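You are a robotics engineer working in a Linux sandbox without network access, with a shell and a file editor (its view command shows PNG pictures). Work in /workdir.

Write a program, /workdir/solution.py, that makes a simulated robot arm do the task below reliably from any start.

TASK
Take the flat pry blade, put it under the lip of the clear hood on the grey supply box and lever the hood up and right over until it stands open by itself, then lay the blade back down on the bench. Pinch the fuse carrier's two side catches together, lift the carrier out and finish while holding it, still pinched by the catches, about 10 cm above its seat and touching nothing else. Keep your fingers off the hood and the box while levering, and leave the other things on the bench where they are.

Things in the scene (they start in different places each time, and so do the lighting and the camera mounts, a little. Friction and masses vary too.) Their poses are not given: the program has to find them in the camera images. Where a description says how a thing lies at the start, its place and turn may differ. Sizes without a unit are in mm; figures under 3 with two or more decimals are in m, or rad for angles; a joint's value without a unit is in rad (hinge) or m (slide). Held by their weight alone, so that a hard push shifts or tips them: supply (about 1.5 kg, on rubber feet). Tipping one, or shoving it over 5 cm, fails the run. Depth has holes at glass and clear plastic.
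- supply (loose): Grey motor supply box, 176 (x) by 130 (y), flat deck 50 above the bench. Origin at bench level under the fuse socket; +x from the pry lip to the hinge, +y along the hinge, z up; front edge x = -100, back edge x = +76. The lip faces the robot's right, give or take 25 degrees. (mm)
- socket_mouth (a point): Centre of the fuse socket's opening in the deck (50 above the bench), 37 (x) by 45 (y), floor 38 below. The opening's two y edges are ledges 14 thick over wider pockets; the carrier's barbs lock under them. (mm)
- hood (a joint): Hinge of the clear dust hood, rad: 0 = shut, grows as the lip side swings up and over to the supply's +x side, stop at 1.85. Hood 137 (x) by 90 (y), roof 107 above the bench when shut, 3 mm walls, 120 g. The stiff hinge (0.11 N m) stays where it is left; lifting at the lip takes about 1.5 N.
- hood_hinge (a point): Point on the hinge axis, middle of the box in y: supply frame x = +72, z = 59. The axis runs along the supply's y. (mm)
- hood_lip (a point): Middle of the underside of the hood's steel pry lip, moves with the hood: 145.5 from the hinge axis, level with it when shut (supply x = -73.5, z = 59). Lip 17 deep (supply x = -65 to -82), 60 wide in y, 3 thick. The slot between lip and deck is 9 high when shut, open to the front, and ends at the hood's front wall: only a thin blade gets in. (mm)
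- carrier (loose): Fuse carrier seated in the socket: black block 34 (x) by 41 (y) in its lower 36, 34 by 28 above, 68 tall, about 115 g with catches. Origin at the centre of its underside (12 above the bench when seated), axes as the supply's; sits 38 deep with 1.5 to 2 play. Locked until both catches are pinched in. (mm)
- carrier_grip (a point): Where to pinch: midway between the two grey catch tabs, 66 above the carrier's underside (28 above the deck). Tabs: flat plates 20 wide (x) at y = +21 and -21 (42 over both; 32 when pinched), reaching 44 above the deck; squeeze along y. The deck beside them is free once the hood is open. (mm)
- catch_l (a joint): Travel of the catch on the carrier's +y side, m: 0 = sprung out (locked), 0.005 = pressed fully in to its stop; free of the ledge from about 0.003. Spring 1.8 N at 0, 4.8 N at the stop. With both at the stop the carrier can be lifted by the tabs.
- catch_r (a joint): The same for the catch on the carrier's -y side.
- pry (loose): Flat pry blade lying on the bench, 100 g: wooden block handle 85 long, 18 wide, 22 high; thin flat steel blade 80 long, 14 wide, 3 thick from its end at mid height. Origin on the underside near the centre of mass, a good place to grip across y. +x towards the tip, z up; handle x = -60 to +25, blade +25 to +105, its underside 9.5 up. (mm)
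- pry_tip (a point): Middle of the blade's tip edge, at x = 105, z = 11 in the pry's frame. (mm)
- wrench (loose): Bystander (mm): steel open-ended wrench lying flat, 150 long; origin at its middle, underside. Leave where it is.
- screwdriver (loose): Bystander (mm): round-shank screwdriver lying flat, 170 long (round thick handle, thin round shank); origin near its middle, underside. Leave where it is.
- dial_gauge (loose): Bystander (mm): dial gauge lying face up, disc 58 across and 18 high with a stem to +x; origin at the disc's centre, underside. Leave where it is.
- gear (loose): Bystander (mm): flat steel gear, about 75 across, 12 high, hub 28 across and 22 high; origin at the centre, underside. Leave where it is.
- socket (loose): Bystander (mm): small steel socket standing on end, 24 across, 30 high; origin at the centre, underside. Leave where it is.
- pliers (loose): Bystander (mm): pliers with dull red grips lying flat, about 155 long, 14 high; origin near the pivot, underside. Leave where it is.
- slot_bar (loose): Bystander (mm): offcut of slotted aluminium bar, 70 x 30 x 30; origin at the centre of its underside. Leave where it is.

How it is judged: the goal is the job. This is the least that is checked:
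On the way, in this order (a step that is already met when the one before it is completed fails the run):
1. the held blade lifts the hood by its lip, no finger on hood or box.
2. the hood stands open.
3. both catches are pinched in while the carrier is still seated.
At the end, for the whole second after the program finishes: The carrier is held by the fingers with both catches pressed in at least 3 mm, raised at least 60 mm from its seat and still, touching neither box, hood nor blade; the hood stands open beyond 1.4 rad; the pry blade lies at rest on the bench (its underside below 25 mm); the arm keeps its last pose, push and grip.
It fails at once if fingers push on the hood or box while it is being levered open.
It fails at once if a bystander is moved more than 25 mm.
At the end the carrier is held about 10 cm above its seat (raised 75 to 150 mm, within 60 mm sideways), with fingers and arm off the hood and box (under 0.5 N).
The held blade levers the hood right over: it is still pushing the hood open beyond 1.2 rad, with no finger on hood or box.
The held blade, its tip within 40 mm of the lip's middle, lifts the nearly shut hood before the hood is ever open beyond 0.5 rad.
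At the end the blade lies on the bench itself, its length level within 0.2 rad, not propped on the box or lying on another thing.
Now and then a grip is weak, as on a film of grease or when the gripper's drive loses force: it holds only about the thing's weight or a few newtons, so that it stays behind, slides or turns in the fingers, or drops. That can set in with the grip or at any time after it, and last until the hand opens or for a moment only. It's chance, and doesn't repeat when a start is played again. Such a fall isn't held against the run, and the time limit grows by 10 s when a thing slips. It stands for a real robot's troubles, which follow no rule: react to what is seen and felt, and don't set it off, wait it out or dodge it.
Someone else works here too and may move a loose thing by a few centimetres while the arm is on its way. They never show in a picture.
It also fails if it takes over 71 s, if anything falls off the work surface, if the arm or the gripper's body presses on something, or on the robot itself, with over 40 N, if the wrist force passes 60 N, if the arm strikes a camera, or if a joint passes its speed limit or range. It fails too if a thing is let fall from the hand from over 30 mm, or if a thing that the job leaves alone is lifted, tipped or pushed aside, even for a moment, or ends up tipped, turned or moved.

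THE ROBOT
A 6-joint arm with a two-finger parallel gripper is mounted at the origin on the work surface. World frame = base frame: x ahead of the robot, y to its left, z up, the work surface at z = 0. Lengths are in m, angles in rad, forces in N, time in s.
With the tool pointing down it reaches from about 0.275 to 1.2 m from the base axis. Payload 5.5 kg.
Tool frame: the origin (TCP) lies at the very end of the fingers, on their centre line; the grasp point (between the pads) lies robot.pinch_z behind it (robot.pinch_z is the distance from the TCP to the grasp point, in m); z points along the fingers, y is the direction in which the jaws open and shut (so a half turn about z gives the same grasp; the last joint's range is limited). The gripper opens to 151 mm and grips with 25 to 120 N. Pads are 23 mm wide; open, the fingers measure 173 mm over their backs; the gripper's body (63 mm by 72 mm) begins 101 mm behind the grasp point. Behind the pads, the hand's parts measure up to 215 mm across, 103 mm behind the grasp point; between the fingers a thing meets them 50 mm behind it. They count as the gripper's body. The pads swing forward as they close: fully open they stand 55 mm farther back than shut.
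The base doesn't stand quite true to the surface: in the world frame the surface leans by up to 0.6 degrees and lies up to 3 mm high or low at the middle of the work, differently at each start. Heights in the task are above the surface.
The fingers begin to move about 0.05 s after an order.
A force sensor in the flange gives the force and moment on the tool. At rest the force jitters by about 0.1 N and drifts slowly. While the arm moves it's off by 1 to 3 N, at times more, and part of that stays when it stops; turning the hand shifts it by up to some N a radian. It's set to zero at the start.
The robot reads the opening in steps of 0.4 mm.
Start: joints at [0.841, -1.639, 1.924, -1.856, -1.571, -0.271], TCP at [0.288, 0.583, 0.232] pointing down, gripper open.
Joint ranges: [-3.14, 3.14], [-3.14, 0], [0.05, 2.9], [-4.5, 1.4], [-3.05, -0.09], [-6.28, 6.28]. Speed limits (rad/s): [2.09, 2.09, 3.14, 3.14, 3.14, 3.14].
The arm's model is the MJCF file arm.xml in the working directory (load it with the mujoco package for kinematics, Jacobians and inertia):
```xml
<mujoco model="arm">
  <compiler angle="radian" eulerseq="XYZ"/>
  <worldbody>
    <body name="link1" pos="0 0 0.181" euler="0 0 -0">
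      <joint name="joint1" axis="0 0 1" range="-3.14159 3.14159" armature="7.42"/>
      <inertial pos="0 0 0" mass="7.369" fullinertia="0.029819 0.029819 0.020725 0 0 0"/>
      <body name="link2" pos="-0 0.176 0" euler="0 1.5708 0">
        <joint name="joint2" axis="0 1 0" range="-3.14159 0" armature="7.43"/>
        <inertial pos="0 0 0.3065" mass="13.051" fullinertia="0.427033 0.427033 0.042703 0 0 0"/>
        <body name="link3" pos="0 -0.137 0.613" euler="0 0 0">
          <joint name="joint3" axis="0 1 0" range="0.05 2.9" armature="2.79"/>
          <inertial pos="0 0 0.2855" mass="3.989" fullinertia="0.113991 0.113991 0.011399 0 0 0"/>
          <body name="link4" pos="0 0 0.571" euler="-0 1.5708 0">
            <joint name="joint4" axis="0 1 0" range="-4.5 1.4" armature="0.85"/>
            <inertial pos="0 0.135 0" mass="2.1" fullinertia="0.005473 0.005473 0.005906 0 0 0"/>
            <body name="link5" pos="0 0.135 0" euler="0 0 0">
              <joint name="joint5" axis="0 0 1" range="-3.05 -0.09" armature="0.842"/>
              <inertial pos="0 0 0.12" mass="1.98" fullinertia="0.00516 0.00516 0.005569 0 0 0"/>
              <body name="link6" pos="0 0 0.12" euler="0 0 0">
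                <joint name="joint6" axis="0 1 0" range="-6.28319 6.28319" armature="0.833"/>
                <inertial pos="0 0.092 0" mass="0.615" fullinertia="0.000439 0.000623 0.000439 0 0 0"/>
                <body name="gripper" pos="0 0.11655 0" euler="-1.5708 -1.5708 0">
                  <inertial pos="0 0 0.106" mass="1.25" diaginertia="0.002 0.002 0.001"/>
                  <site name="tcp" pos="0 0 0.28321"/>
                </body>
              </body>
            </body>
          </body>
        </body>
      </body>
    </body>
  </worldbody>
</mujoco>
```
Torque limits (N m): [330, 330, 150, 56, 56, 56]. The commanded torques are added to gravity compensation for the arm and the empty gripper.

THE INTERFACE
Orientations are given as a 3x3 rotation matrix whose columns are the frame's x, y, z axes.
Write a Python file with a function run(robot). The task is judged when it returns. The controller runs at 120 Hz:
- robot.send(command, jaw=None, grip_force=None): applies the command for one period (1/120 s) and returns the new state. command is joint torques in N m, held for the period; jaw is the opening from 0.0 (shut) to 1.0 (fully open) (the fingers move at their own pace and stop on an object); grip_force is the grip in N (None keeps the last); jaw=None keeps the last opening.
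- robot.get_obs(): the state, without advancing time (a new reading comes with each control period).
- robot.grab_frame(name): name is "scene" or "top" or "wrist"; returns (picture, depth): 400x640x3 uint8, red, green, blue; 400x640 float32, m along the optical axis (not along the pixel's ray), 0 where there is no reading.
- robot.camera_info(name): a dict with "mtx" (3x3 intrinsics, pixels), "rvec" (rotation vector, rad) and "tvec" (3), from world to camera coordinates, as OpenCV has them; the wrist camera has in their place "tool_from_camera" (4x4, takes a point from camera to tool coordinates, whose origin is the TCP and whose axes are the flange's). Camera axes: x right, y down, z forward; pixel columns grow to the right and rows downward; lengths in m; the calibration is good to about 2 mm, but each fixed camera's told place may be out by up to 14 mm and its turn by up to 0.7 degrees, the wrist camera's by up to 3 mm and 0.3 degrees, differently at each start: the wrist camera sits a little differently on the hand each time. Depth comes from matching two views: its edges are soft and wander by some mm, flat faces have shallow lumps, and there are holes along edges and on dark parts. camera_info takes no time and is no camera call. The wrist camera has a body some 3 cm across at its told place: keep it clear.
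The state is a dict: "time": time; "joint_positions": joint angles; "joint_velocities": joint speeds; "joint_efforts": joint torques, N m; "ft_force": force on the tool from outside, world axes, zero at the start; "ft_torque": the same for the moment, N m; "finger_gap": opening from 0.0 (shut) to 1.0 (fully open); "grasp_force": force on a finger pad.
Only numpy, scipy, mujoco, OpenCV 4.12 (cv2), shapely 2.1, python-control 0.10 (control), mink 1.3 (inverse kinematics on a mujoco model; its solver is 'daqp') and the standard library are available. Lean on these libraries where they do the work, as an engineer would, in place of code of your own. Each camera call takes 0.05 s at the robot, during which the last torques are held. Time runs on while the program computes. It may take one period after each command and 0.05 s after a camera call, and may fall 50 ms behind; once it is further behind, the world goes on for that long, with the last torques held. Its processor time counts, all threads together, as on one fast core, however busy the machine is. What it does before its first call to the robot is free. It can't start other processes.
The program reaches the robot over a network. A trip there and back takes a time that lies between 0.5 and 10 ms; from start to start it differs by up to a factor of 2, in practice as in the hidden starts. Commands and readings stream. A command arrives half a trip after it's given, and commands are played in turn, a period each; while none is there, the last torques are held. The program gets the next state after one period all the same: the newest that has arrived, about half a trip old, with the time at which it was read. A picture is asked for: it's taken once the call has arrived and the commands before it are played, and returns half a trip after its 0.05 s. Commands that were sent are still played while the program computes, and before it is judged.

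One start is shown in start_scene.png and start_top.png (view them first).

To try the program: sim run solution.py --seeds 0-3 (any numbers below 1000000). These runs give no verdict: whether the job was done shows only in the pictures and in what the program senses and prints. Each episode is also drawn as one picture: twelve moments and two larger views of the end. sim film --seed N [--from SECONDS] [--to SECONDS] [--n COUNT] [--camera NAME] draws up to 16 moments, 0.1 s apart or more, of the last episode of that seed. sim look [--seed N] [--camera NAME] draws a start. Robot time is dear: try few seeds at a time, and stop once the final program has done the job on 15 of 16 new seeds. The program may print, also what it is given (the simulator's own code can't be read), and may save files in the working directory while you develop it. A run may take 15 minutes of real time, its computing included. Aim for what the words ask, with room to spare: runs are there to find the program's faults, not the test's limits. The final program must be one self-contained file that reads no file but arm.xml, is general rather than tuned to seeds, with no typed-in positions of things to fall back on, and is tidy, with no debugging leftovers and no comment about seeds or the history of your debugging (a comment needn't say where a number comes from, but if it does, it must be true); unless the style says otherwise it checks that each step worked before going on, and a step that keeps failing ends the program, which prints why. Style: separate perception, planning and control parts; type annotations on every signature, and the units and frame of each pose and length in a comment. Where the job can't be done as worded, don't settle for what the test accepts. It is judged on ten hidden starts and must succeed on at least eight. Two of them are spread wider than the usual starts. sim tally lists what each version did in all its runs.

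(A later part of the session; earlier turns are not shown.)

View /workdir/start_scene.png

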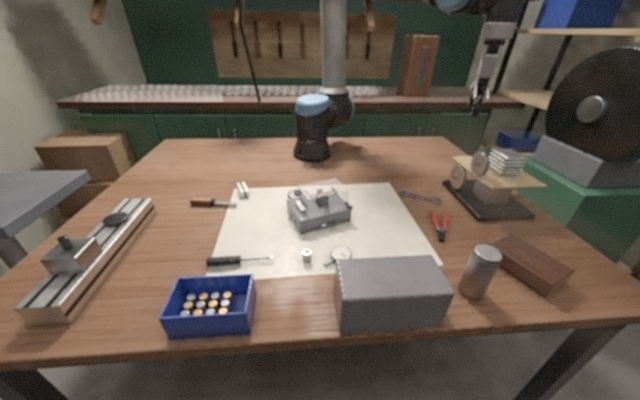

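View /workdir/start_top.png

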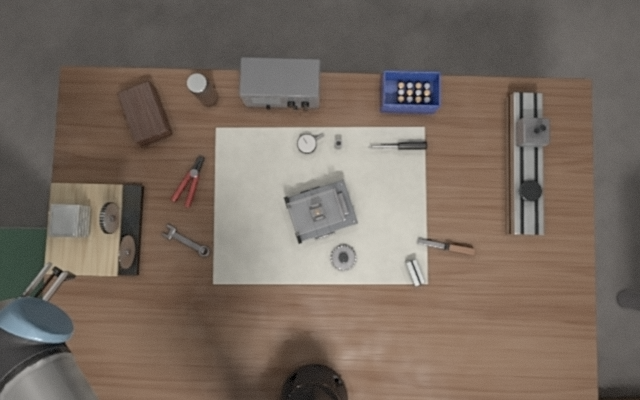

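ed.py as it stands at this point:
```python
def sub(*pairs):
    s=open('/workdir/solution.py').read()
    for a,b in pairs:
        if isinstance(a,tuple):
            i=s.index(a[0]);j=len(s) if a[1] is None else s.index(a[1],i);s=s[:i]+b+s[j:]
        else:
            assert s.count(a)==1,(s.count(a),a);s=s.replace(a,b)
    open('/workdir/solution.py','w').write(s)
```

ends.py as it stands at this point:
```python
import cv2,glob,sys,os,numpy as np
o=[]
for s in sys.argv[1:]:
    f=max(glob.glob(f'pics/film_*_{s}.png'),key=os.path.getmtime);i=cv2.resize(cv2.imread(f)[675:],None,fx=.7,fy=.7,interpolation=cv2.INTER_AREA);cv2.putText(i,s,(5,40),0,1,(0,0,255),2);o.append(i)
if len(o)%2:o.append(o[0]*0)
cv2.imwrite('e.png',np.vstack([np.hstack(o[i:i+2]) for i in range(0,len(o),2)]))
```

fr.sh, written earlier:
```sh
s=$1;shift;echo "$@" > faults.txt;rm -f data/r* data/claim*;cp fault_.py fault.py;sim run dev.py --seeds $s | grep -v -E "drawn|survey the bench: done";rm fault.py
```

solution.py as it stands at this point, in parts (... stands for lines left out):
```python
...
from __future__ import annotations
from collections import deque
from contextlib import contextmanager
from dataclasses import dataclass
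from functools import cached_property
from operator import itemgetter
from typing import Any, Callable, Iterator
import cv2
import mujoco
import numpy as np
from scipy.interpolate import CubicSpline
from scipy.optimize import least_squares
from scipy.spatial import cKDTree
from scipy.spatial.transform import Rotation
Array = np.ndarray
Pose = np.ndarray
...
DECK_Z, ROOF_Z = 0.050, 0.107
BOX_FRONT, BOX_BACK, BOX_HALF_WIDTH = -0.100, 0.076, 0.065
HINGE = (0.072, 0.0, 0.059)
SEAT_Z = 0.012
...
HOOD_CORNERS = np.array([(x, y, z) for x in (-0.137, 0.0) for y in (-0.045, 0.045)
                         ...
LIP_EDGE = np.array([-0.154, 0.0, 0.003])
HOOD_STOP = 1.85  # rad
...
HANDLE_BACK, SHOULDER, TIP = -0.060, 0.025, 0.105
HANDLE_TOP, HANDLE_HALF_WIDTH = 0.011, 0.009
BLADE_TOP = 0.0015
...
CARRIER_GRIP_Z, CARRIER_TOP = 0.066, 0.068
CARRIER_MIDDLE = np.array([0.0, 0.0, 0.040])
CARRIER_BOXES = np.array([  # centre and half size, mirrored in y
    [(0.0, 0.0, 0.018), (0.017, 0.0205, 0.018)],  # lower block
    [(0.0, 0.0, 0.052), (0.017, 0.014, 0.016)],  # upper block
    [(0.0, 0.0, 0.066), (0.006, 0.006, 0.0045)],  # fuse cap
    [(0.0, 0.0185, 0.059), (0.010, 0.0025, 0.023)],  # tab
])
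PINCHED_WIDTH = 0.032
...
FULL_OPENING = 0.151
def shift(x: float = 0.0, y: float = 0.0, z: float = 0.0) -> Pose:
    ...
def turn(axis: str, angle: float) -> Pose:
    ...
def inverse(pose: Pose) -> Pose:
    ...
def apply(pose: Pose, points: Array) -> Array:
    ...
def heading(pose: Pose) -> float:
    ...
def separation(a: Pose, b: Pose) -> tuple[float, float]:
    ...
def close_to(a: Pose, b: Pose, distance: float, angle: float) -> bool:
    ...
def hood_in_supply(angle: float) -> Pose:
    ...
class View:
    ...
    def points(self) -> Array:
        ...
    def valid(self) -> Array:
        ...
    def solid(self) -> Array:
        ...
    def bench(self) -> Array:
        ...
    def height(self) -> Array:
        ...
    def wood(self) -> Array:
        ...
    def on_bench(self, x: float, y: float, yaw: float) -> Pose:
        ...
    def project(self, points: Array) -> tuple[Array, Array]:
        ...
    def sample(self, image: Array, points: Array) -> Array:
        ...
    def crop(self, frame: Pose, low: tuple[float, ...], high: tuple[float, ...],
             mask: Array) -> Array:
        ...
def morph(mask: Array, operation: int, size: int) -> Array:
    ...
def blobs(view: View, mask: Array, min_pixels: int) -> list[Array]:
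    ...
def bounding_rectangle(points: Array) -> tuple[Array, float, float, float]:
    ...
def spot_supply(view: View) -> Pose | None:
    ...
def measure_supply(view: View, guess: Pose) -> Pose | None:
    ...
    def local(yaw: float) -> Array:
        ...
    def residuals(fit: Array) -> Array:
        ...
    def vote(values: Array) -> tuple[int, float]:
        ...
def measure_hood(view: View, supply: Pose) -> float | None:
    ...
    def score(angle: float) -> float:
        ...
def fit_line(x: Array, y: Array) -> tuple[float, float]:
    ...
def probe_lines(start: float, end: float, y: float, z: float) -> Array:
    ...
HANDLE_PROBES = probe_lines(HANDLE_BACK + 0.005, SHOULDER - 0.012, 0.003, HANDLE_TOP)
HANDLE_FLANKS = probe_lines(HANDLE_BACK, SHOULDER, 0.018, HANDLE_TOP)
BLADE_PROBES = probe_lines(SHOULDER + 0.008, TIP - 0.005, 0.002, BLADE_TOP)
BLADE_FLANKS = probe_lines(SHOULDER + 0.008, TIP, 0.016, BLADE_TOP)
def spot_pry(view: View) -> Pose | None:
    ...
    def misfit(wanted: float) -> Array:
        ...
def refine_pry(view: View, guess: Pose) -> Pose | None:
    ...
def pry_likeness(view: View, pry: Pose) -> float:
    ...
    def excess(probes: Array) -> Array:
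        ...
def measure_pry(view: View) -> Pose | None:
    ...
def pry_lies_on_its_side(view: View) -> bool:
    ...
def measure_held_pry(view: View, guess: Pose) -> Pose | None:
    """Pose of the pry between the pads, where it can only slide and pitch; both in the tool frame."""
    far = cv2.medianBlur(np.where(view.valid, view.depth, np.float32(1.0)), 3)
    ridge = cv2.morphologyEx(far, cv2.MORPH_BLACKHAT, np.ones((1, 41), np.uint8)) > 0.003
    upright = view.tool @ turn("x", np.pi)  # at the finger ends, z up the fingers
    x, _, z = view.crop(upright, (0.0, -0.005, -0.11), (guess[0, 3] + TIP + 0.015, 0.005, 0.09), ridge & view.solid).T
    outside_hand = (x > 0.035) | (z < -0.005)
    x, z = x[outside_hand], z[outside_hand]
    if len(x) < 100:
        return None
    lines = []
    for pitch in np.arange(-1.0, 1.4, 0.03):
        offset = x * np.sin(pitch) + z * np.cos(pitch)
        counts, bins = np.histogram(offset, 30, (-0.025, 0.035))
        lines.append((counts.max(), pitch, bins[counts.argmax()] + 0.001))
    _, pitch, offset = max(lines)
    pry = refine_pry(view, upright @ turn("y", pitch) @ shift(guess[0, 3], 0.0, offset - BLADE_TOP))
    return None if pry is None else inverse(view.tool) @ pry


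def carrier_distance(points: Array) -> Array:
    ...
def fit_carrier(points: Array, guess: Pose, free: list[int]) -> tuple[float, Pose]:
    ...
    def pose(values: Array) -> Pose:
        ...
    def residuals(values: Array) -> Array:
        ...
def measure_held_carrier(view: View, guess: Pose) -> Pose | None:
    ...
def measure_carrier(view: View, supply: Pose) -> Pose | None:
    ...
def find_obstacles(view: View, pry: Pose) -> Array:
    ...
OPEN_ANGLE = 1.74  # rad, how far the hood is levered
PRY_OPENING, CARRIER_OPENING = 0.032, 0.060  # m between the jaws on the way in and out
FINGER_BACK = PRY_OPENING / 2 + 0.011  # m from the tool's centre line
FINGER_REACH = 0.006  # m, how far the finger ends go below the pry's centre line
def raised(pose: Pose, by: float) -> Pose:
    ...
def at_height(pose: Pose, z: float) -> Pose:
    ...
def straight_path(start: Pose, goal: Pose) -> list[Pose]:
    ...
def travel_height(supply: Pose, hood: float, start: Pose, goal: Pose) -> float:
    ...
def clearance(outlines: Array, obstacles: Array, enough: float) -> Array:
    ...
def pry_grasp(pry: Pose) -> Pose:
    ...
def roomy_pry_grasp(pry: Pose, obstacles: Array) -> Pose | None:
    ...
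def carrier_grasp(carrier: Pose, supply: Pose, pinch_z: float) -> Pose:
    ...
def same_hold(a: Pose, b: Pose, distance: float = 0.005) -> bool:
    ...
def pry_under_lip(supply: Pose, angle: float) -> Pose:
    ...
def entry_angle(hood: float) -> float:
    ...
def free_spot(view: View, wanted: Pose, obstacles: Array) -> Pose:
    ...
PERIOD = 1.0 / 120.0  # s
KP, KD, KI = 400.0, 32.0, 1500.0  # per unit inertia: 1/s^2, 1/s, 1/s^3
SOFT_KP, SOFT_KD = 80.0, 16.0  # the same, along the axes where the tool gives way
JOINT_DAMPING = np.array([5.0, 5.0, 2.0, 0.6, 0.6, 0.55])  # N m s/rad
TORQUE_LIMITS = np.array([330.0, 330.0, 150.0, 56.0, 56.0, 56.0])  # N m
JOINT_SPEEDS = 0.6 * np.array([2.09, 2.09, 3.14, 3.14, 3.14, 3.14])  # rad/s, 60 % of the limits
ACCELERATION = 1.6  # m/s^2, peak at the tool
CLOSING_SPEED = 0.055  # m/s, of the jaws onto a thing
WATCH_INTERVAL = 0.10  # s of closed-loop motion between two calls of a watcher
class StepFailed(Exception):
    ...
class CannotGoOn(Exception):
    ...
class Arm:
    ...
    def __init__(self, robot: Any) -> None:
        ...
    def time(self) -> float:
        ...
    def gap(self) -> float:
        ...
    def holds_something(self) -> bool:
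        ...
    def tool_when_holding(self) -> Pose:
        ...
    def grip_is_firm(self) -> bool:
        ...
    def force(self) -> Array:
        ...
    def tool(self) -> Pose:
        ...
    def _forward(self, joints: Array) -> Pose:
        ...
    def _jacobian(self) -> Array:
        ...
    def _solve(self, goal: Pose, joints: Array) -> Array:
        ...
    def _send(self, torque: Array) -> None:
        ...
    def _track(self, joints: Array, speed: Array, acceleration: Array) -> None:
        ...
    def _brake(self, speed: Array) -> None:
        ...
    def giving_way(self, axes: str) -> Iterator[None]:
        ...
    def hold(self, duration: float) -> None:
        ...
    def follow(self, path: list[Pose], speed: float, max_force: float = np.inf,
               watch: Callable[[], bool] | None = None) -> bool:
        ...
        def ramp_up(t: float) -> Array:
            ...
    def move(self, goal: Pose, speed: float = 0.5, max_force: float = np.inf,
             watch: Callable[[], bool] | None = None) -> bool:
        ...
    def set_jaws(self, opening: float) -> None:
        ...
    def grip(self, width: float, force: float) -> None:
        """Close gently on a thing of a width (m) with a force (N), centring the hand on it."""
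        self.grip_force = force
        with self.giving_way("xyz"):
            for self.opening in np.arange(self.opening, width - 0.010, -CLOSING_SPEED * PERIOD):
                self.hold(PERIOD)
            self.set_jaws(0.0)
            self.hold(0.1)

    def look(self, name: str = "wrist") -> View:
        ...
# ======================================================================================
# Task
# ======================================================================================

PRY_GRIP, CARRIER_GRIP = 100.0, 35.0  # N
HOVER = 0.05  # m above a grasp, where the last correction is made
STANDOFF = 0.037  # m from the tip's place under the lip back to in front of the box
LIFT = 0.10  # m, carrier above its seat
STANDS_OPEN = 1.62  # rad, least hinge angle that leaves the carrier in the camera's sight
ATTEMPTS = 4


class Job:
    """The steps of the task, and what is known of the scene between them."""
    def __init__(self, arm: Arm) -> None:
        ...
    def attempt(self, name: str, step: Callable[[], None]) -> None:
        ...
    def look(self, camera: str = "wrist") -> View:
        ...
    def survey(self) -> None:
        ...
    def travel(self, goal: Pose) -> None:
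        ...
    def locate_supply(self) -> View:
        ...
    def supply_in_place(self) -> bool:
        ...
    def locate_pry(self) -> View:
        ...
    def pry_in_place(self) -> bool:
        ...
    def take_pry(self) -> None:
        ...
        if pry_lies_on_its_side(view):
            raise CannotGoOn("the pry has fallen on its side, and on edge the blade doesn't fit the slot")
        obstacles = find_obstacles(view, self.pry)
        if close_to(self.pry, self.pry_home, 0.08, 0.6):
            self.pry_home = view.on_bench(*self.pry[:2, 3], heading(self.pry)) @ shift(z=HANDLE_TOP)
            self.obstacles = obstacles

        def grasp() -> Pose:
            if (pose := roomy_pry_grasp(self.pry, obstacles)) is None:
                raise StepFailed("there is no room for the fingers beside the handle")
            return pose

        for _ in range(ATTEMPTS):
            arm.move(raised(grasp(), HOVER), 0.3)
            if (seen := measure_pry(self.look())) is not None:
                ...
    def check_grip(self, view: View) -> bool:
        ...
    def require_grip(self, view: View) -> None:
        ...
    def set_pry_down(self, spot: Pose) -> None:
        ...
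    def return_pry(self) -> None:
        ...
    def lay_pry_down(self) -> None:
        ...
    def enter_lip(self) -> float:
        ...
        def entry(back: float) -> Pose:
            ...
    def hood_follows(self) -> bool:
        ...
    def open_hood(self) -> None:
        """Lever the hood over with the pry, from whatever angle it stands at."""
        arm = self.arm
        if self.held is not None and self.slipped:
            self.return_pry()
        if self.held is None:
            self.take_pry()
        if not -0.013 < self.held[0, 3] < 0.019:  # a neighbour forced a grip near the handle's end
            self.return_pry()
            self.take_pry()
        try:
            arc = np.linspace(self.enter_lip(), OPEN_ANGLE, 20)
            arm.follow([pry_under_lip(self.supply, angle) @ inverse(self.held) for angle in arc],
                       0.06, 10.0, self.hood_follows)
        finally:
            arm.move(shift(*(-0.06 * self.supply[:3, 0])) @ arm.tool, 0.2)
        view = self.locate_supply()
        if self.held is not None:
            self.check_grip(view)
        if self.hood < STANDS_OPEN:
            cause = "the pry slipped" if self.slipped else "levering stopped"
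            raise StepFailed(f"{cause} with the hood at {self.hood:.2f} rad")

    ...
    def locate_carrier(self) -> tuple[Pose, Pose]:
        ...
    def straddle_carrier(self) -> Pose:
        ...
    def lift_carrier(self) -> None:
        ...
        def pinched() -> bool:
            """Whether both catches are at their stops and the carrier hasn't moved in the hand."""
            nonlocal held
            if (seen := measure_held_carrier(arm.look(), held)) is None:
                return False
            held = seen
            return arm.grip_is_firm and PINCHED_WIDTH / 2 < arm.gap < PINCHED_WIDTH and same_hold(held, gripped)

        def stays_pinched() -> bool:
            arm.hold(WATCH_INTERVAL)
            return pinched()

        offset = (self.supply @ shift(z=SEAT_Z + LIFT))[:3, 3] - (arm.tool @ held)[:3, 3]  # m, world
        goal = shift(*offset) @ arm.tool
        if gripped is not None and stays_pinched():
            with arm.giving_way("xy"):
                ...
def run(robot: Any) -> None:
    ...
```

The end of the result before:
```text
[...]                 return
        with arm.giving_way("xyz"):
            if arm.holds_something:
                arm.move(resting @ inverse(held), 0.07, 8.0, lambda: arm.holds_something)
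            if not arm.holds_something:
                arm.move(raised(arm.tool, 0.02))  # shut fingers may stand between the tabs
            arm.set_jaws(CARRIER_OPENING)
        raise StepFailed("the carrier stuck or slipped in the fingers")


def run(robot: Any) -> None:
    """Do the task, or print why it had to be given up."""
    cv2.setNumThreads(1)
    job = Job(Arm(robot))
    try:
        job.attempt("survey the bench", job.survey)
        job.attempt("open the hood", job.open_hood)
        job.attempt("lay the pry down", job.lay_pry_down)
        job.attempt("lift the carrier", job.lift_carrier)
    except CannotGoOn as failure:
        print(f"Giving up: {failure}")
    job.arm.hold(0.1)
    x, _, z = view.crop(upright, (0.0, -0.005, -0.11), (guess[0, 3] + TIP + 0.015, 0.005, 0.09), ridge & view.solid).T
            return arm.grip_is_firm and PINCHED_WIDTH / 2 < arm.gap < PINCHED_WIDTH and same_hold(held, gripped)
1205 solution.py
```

```bash
cd /workdir; python - <<'E'
from ed import sub
sub(
('''    x, _, z = view.crop(upright, (0.0, -0.005, -0.11), (guess[0, 3] + TIP + 0.015, 0.005, 0.09), ridge & view.solid).T
''','''    beyond_tip = guess[0, 3] + TIP + 0.015  # m
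    x, _, z = view.crop(upright, (0.0, -0.005, -0.11), (beyond_tip, 0.005, 0.09), ridge & view.solid).T
'''),
('''            return arm.grip_is_firm and PINCHED_WIDTH / 2 < arm.gap < PINCHED_WIDTH and same_hold(held, gripped)
''','''            at_stops = PINCHED_WIDTH / 2 < arm.gap < PINCHED_WIDTH  # the gap reads low under load
            return at_stops and arm.grip_is_firm and same_hold(held, gripped)
'''),
('''            for self.opening in np.arange(self.opening, width - 0.010, -CLOSING_SPEED * PERIOD):
''','''            for opening in np.arange(self.opening, width - 0.010, -CLOSING_SPEED * PERIOD):
                self.opening = float(opening)
'''),
('''        if not -0.013 < self.held[0, 3] < 0.019:  # a neighbour forced a grip near the handle's end
''','''        if not LEVER_GRIP[0] < -self.held[0, 3] < LEVER_GRIP[1]:  # a neighbour was in the way
'''),
('LIFT = 0.10','LEVER_GRIP = (-0.019, 0.013)  # m along the handle, grips from which the camera sees past the tip\nLIFT = 0.10'),
('''        def grasp() -> Pose:
''','''        def grasp() -> Pose:
            """Tool pose that grips the pry where it was last seen."""
'''),
('''        def stays_pinched() -> bool:
''','''        def stays_pinched() -> bool:
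            """The same, after a moment at rest."""
'''),
)
import ast,re
s=open('solution.py').read();t=ast.parse(s)
for n in ast.walk(t):
    if isinstance(n,ast.FunctionDef):
        if n.returns is None or any(a.annotation is None and a.arg!='self' for a in n.args.args): print('annot',n.name)
        if len(re.findall(r'\b'+n.name+r'\b',s))<2: print('unused',n.name)
for w in set(re.findall(r'\b[A-Z][A-Z_]{2,}\b',s)):
    if len(re.findall(r'\b'+w+r'\b',s))<2: print('unused',w)
from collections import Counter
print([k for k,c in Counter(n.name for n in t.body if hasattr(n,'name')).items() if c>1])
E
sim run solution.py --seeds 200-207 | grep -v -E "drawn|survey the bench: done"; python ends.py 200 201 202 203 204 205 206 207
```

View /workdir/e.png

```text
unused run
unused MORPH_BLACKHAT
unused MORPH_DILATE
unused MORPH_ERODE
[]
seed 200: ran (31.27 s, 0.12 s of it while the program computed)
  peaks (forces smoothed over 0.04 s; joint_speed as a share of its limit): {'wrist_N': 8.36, 'joint_speed': 0.6}
  printed:
     16.7 s  open the hood: done
     21.2 s  lay the pry down: done
     29.9 s  lift the carrier: done
seed 201: ran (31.07 s, 0.1 s of it while the program computed)
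  peaks (forces smoothed over 0.04 s; joint_speed as a share of its limit): {'wrist_N': 7.73, 'joint_speed': 0.58}
  printed:
     16.5 s  open the hood: done
     21.1 s  lay the pry down: done
     29.7 s  lift the carrier: done
seed 202: ran (36.48 s, 0.07 s of it while the program computed)
  peaks (forces smoothed over 0.04 s; joint_speed as a share of its limit): {'wrist_N': 9.47, 'joint_speed': 0.56}
  printed:
      7.6 s  open the hood: the pry didn't come up firmly with the hand
     22.0 s  open the hood: done
     26.6 s  lay the pry down: done
     35.1 s  lift the carrier: done
seed 203: ran (31.23 s, 0.09 s of it while the program computed)
  peaks (forces smoothed over 0.04 s; joint_speed as a share of its limit): {'wrist_N': 8.12, 'joint_speed': 0.5}; upsets: ['pry was moved 23 mm at 2.1 s']
  printed:
     16.9 s  open the hood: done
     21.4 s  lay the pry down: done
     29.8 s  lift the carrier: done
seed 204: ran (31.22 s, 0.1 s of it while the program computed)
  peaks (forces smoothed over 0.04 s; joint_speed as a share of its limit): {'wrist_N': 9.26, 'joint_speed': 0.53}
  printed:
     16.8 s  open the hood: done
     21.3 s  lay the pry down: done
     29.8 s  lift the carrier: done
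seed 205: ran (30.32 s, 0.14 s of it while the program computed)
  peaks (forces smoothed over 0.04 s; joint_speed as a share of its limit): {'wrist_N': 6.86, 'joint_speed': 0.6}; upsets: ['pry was moved 21 mm at 1.8 s']
  printed:
     16.1 s  open the hood: done
     20.6 s  lay the pry down: done
     28.9 s  lift the carrier: done
seed 206: ran (30.63 s, 0.11 s of it while the program computed)
  peaks (forces smoothed over 0.04 s; joint_speed as a share of its limit): {'wrist_N': 8.16, 'joint_speed': 0.59}; upsets: ['pry was moved 22 mm at 2.1 s']
  printed:
     16.2 s  open the hood: done
     20.8 s  lay the pry down: done
     29.2 s  lift the carrier: done
seed 207: ran (30.62 s, 0.09 s of it while the program computed)
  peaks (forces smoothed over 0.04 s; joint_speed as a share of its limit): {'wrist_N': 7.46, 'joint_speed': 0.51}; upsets: ['pry was moved 16 mm at 1.7 s']
  printed:
     16.5 s  open the hood: done
     20.8 s  lay the pry down: done
     29.2 s  lift the carrier: done
8 run
```

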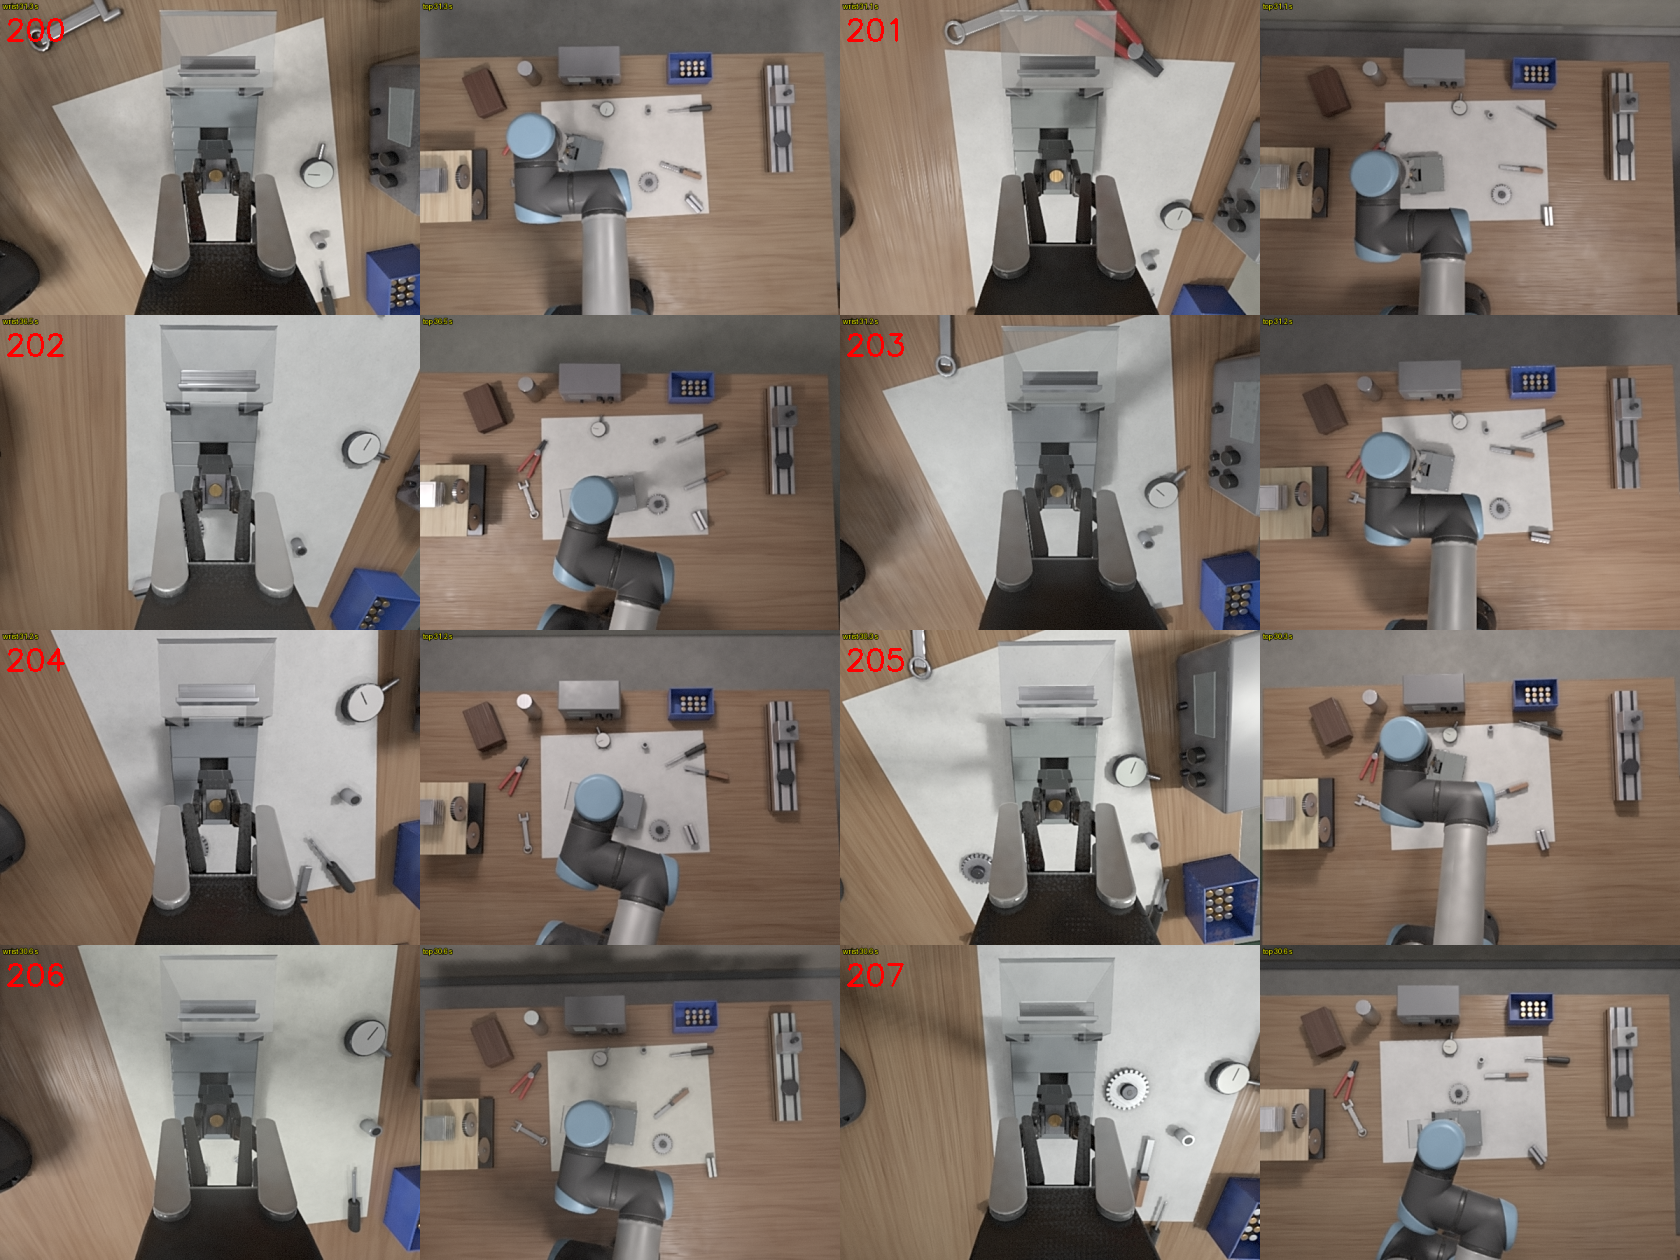

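```bash
cd /workdir; sim run solution.py --seeds 208-215 | grep -v -E "drawn|survey the bench: done"; python ends.py 208 209 210 211 212 213 214 215; f=$(sim film --seed 200 --from 29.7 --to 31.25 --n 4 --camera wrist | awk '{print $2}'); g=$(sim film --seed 200 --from 10 --to 16 --n 8 --camera wrist | awk '{print $2}'); python -c "
import cv2,numpy as np
a=[cv2.imread(x) for x in('$g','$f')];cv2.imwrite('m.png',np.vstack([cv2.resize(i,(1400,i.shape[0]*1400//i.shape[1])) for i in a]))"; sim tally | tail -8
```

View /workdir/e.png

View /workdir/m.png

```text
seed 208: ran (31.53 s, 0.11 s of it while the program computed)
  peaks (forces smoothed over 0.04 s; joint_speed as a share of its limit): {'wrist_N': 7.6, 'joint_speed': 0.57}
  printed:
     16.7 s  open the hood: done
     21.4 s  lay the pry down: done
     30.1 s  lift the carrier: done
seed 209: ran (32.12 s, 0.12 s of it while the program computed)
  peaks (forces smoothed over 0.04 s; joint_speed as a share of its limit): {'wrist_N': 8.6, 'joint_speed': 0.61}
  printed:
     17.0 s  open the hood: done
     21.9 s  lay the pry down: done
     30.7 s  lift the carrier: done
seed 210: ran (32.47 s, 0.1 s of it while the program computed)
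  peaks (forces smoothed over 0.04 s; joint_speed as a share of its limit): {'wrist_N': 6.86, 'joint_speed': 0.54}; upsets: ['pry was moved 23 mm at 2.1 s']
  printed:
     17.6 s  open the hood: done
     22.3 s  lay the pry down: done
     31.1 s  lift the carrier: done
seed 211: ran (30.54 s, 0.09 s of it while the program computed)
  peaks (forces smoothed over 0.04 s; joint_speed as a share of its limit): {'wrist_N': 8.67, 'joint_speed': 0.6}; upsets: ['pry was moved 22 mm at 1.9 s']
  printed:
     16.2 s  open the hood: done
     20.6 s  lay the pry down: done
     29.1 s  lift the carrier: done
seed 212: ran (30.38 s, 0.07 s of it while the program computed)
  peaks (forces smoothed over 0.04 s; joint_speed as a share of its limit): {'wrist_N': 7.71, 'joint_speed': 0.53}
  printed:
     16.2 s  open the hood: done
     20.6 s  lay the pry down: done
     29.0 s  lift the carrier: done
seed 213: ran (32.01 s, 0.12 s of it while the program computed)
  peaks (forces smoothed over 0.04 s; joint_speed as a share of its limit): {'wrist_N': 8.59, 'joint_speed': 0.58}
  printed:
     17.4 s  open the hood: done
     22.0 s  lay the pry down: done
     30.6 s  lift the carrier: done
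seed 214: ran (30.19 s, 0.17 s of it while the program computed)
  peaks (forces smoothed over 0.04 s; joint_speed as a share of its limit): {'wrist_N': 9.33, 'joint_speed': 0.54}; upsets: ['pry was moved 24 mm at 1.9 s']
  printed:
     16.2 s  open the hood: done
     20.5 s  lay the pry down: done
     28.8 s  lift the carrier: done
seed 215: ran (30.43 s, 0.09 s of it while the program computed)
  peaks (forces smoothed over 0.04 s; joint_speed as a share of its limit): {'wrist_N': 8.68, 'joint_speed': 0.57}; upsets: ['pry was moved 25 mm at 1.9 s']
  printed:
     16.3 s  open the hood: done
     20.7 s  lay the pry down: done
     29.0 s  lift the carrier: done
8 run
version 1, probe0.py: 6 runs, on seeds 0-5; peak wrist force 0 N, highest fall 0 mm, largest shift of a thing to be left alone 0 mm
version 2, probe1.py: 1 runs, on seeds 0; peak wrist force 2 N, highest fall 0 mm, largest shift of a thing to be left alone 0 mm
version 3, dev.py: 1 runs, on seeds 0; peak wrist force 27 N, highest fall 0 mm, largest shift of a thing to be left alone 0 mm
version 4, dev.py: 29 runs, on seeds 1-21,106-107,109,114,119,123; peak wrist force 30 N, highest fall 94 mm, largest shift of a thing to be left alone 30 mm
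version 5, probe2.py: 24 runs, on seeds 100-123; peak wrist force 0 N, highest fall 0 mm, largest shift of a thing to be left alone 0 mm
version 6, solution.py as it stands: 16 runs, on seeds 200-215; peak wrist force 10 N, highest fall 0 mm, largest shift of a thing to be left alone 0 mm
```

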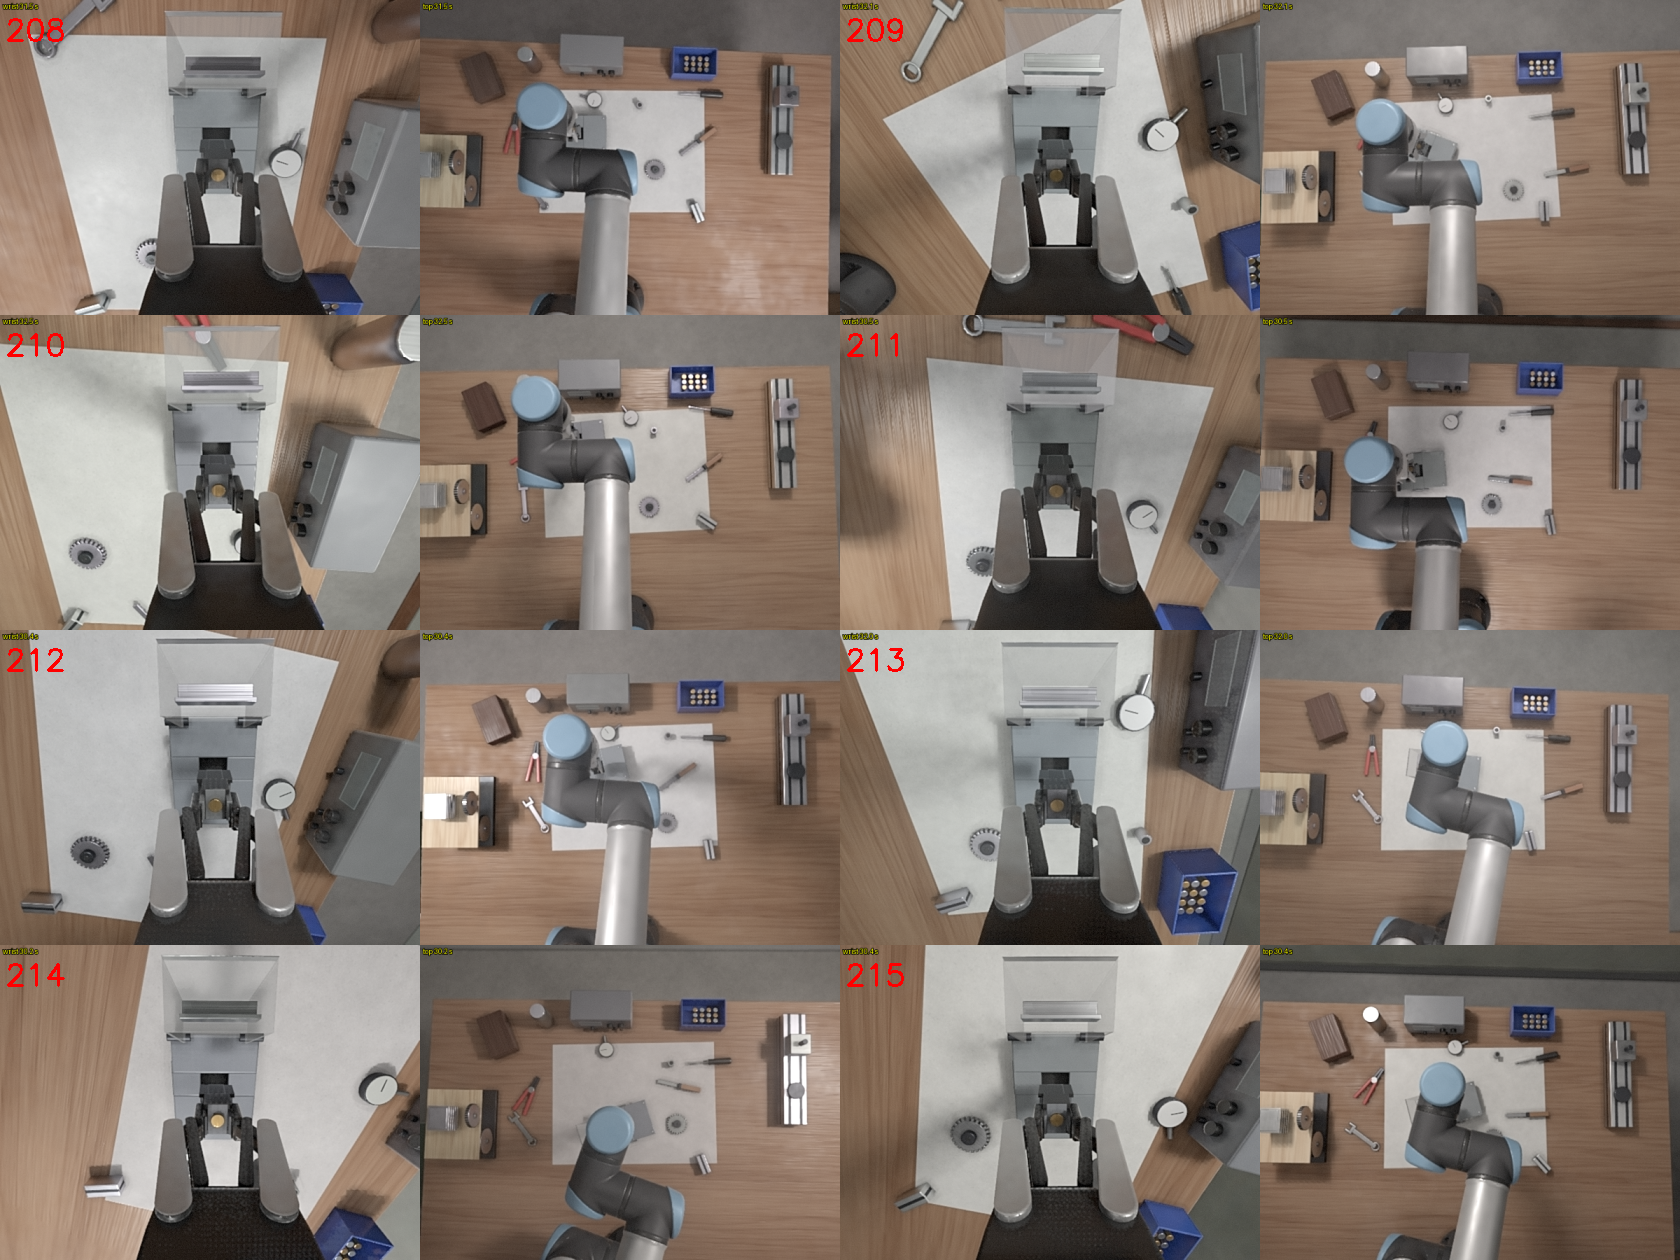

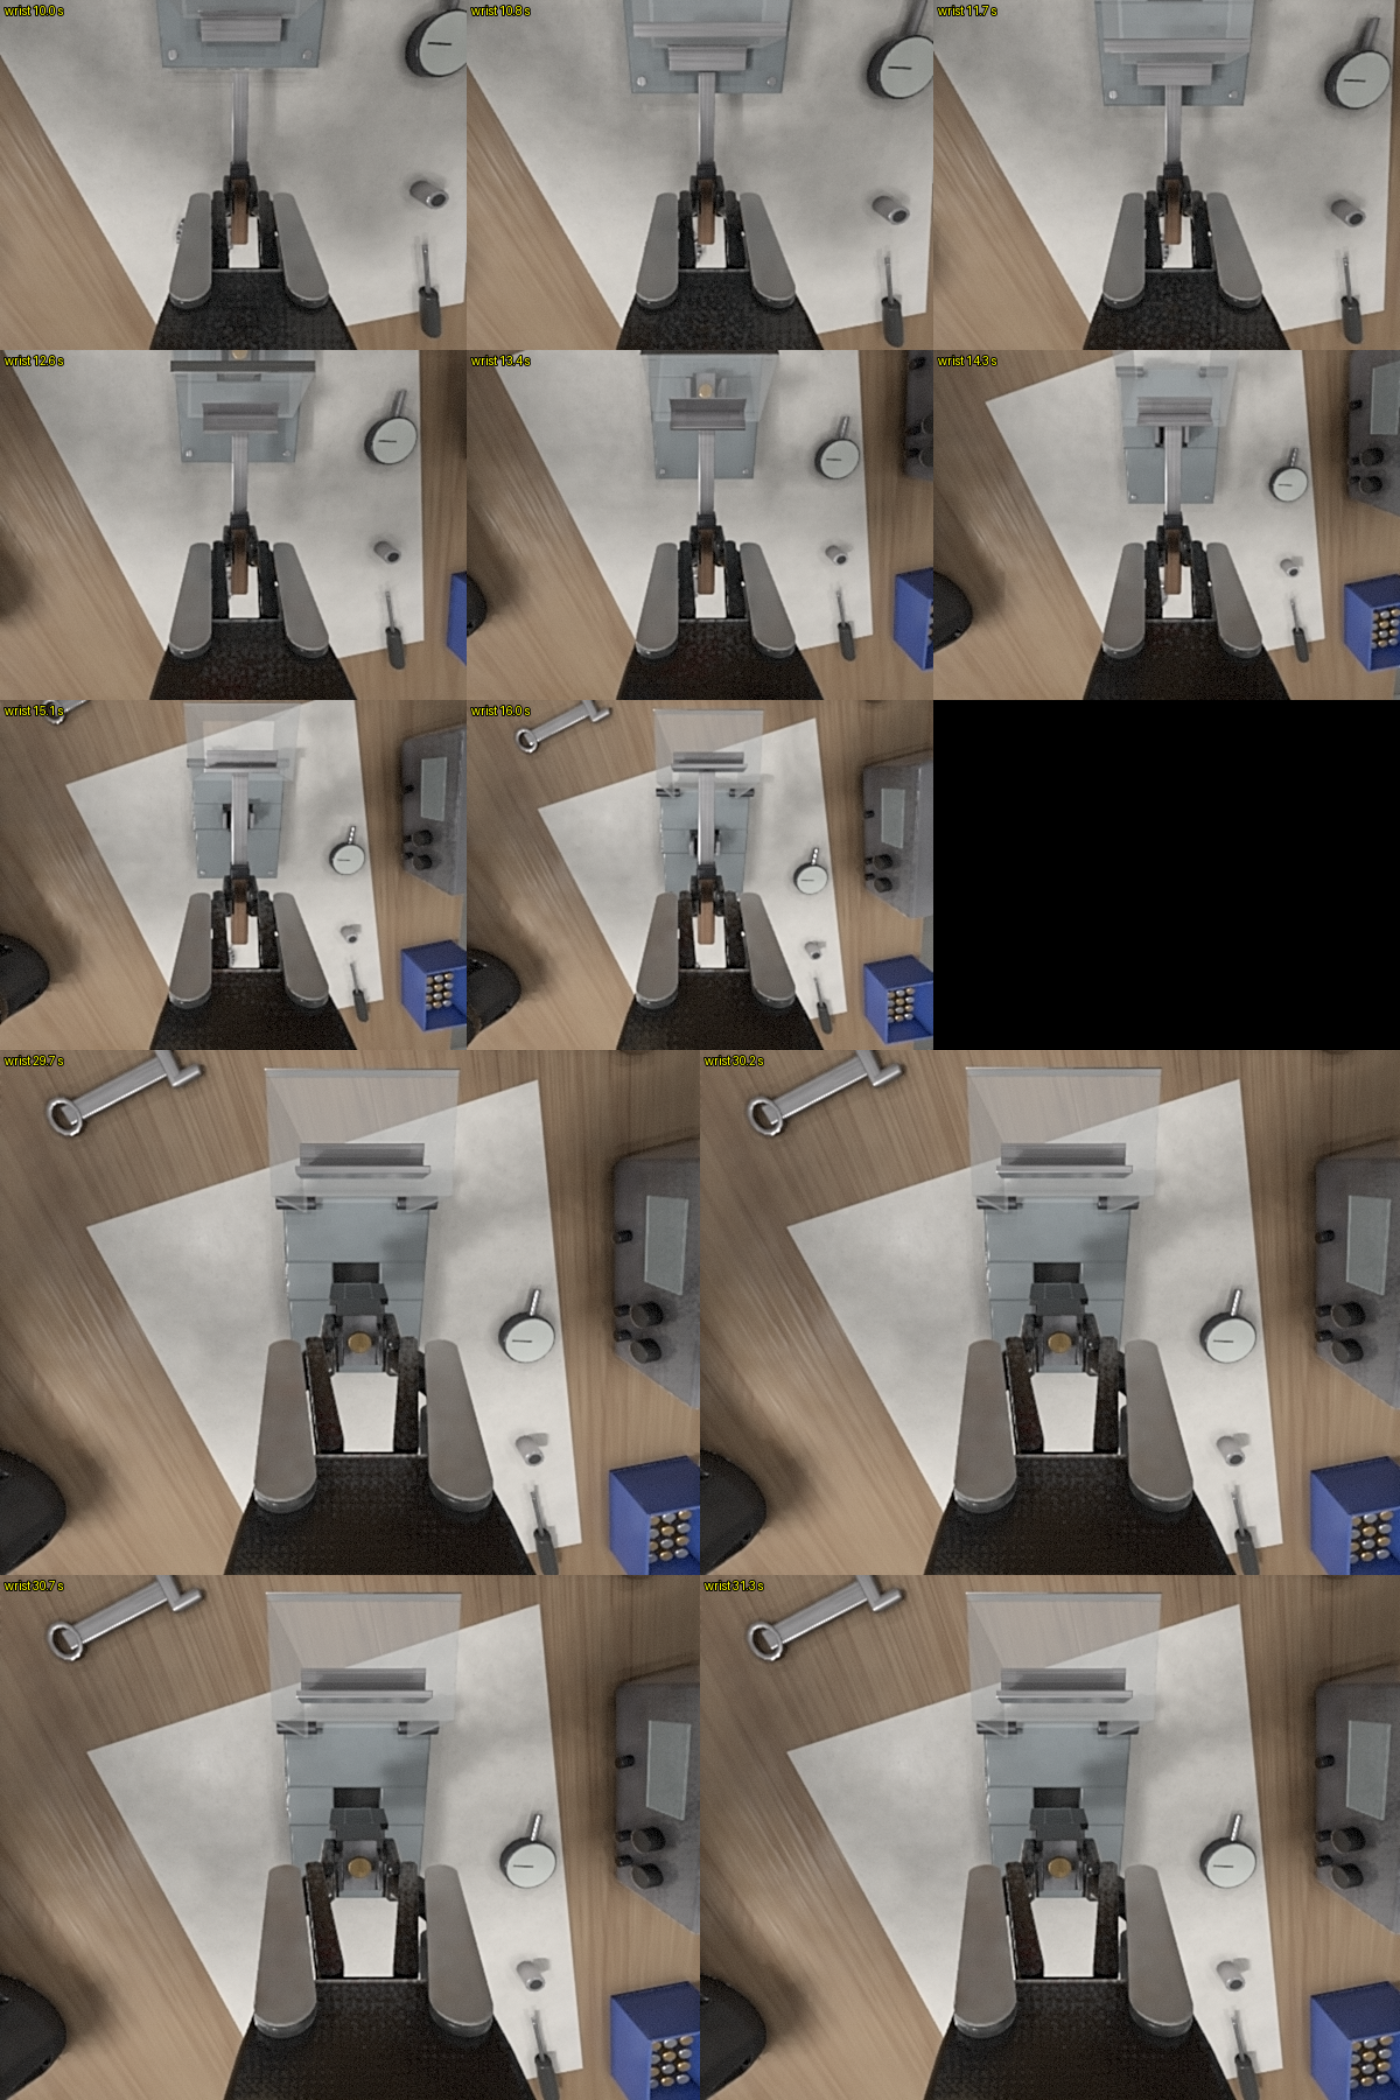

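```bash
cd /workdir; rm -rf data keep __pycache__ probe?.py t?.py v?.py dev.py ed.py rec.py ends.py fault_.py faults.txt fr.sh m.png m2.png e.png; ls; grep -n -i -E "seed|debug|pickle|open\(" solution.py; sim tally | tail -1
```

```text
arm.xml
pics
solution.py
start_scene.png
start_top.png
version 6, solution.py as it stands: 16 runs, on seeds 200-215; peak wrist force 10 N, highest fall 0 mm, largest shift of a thing to be left alone 0 mm
```

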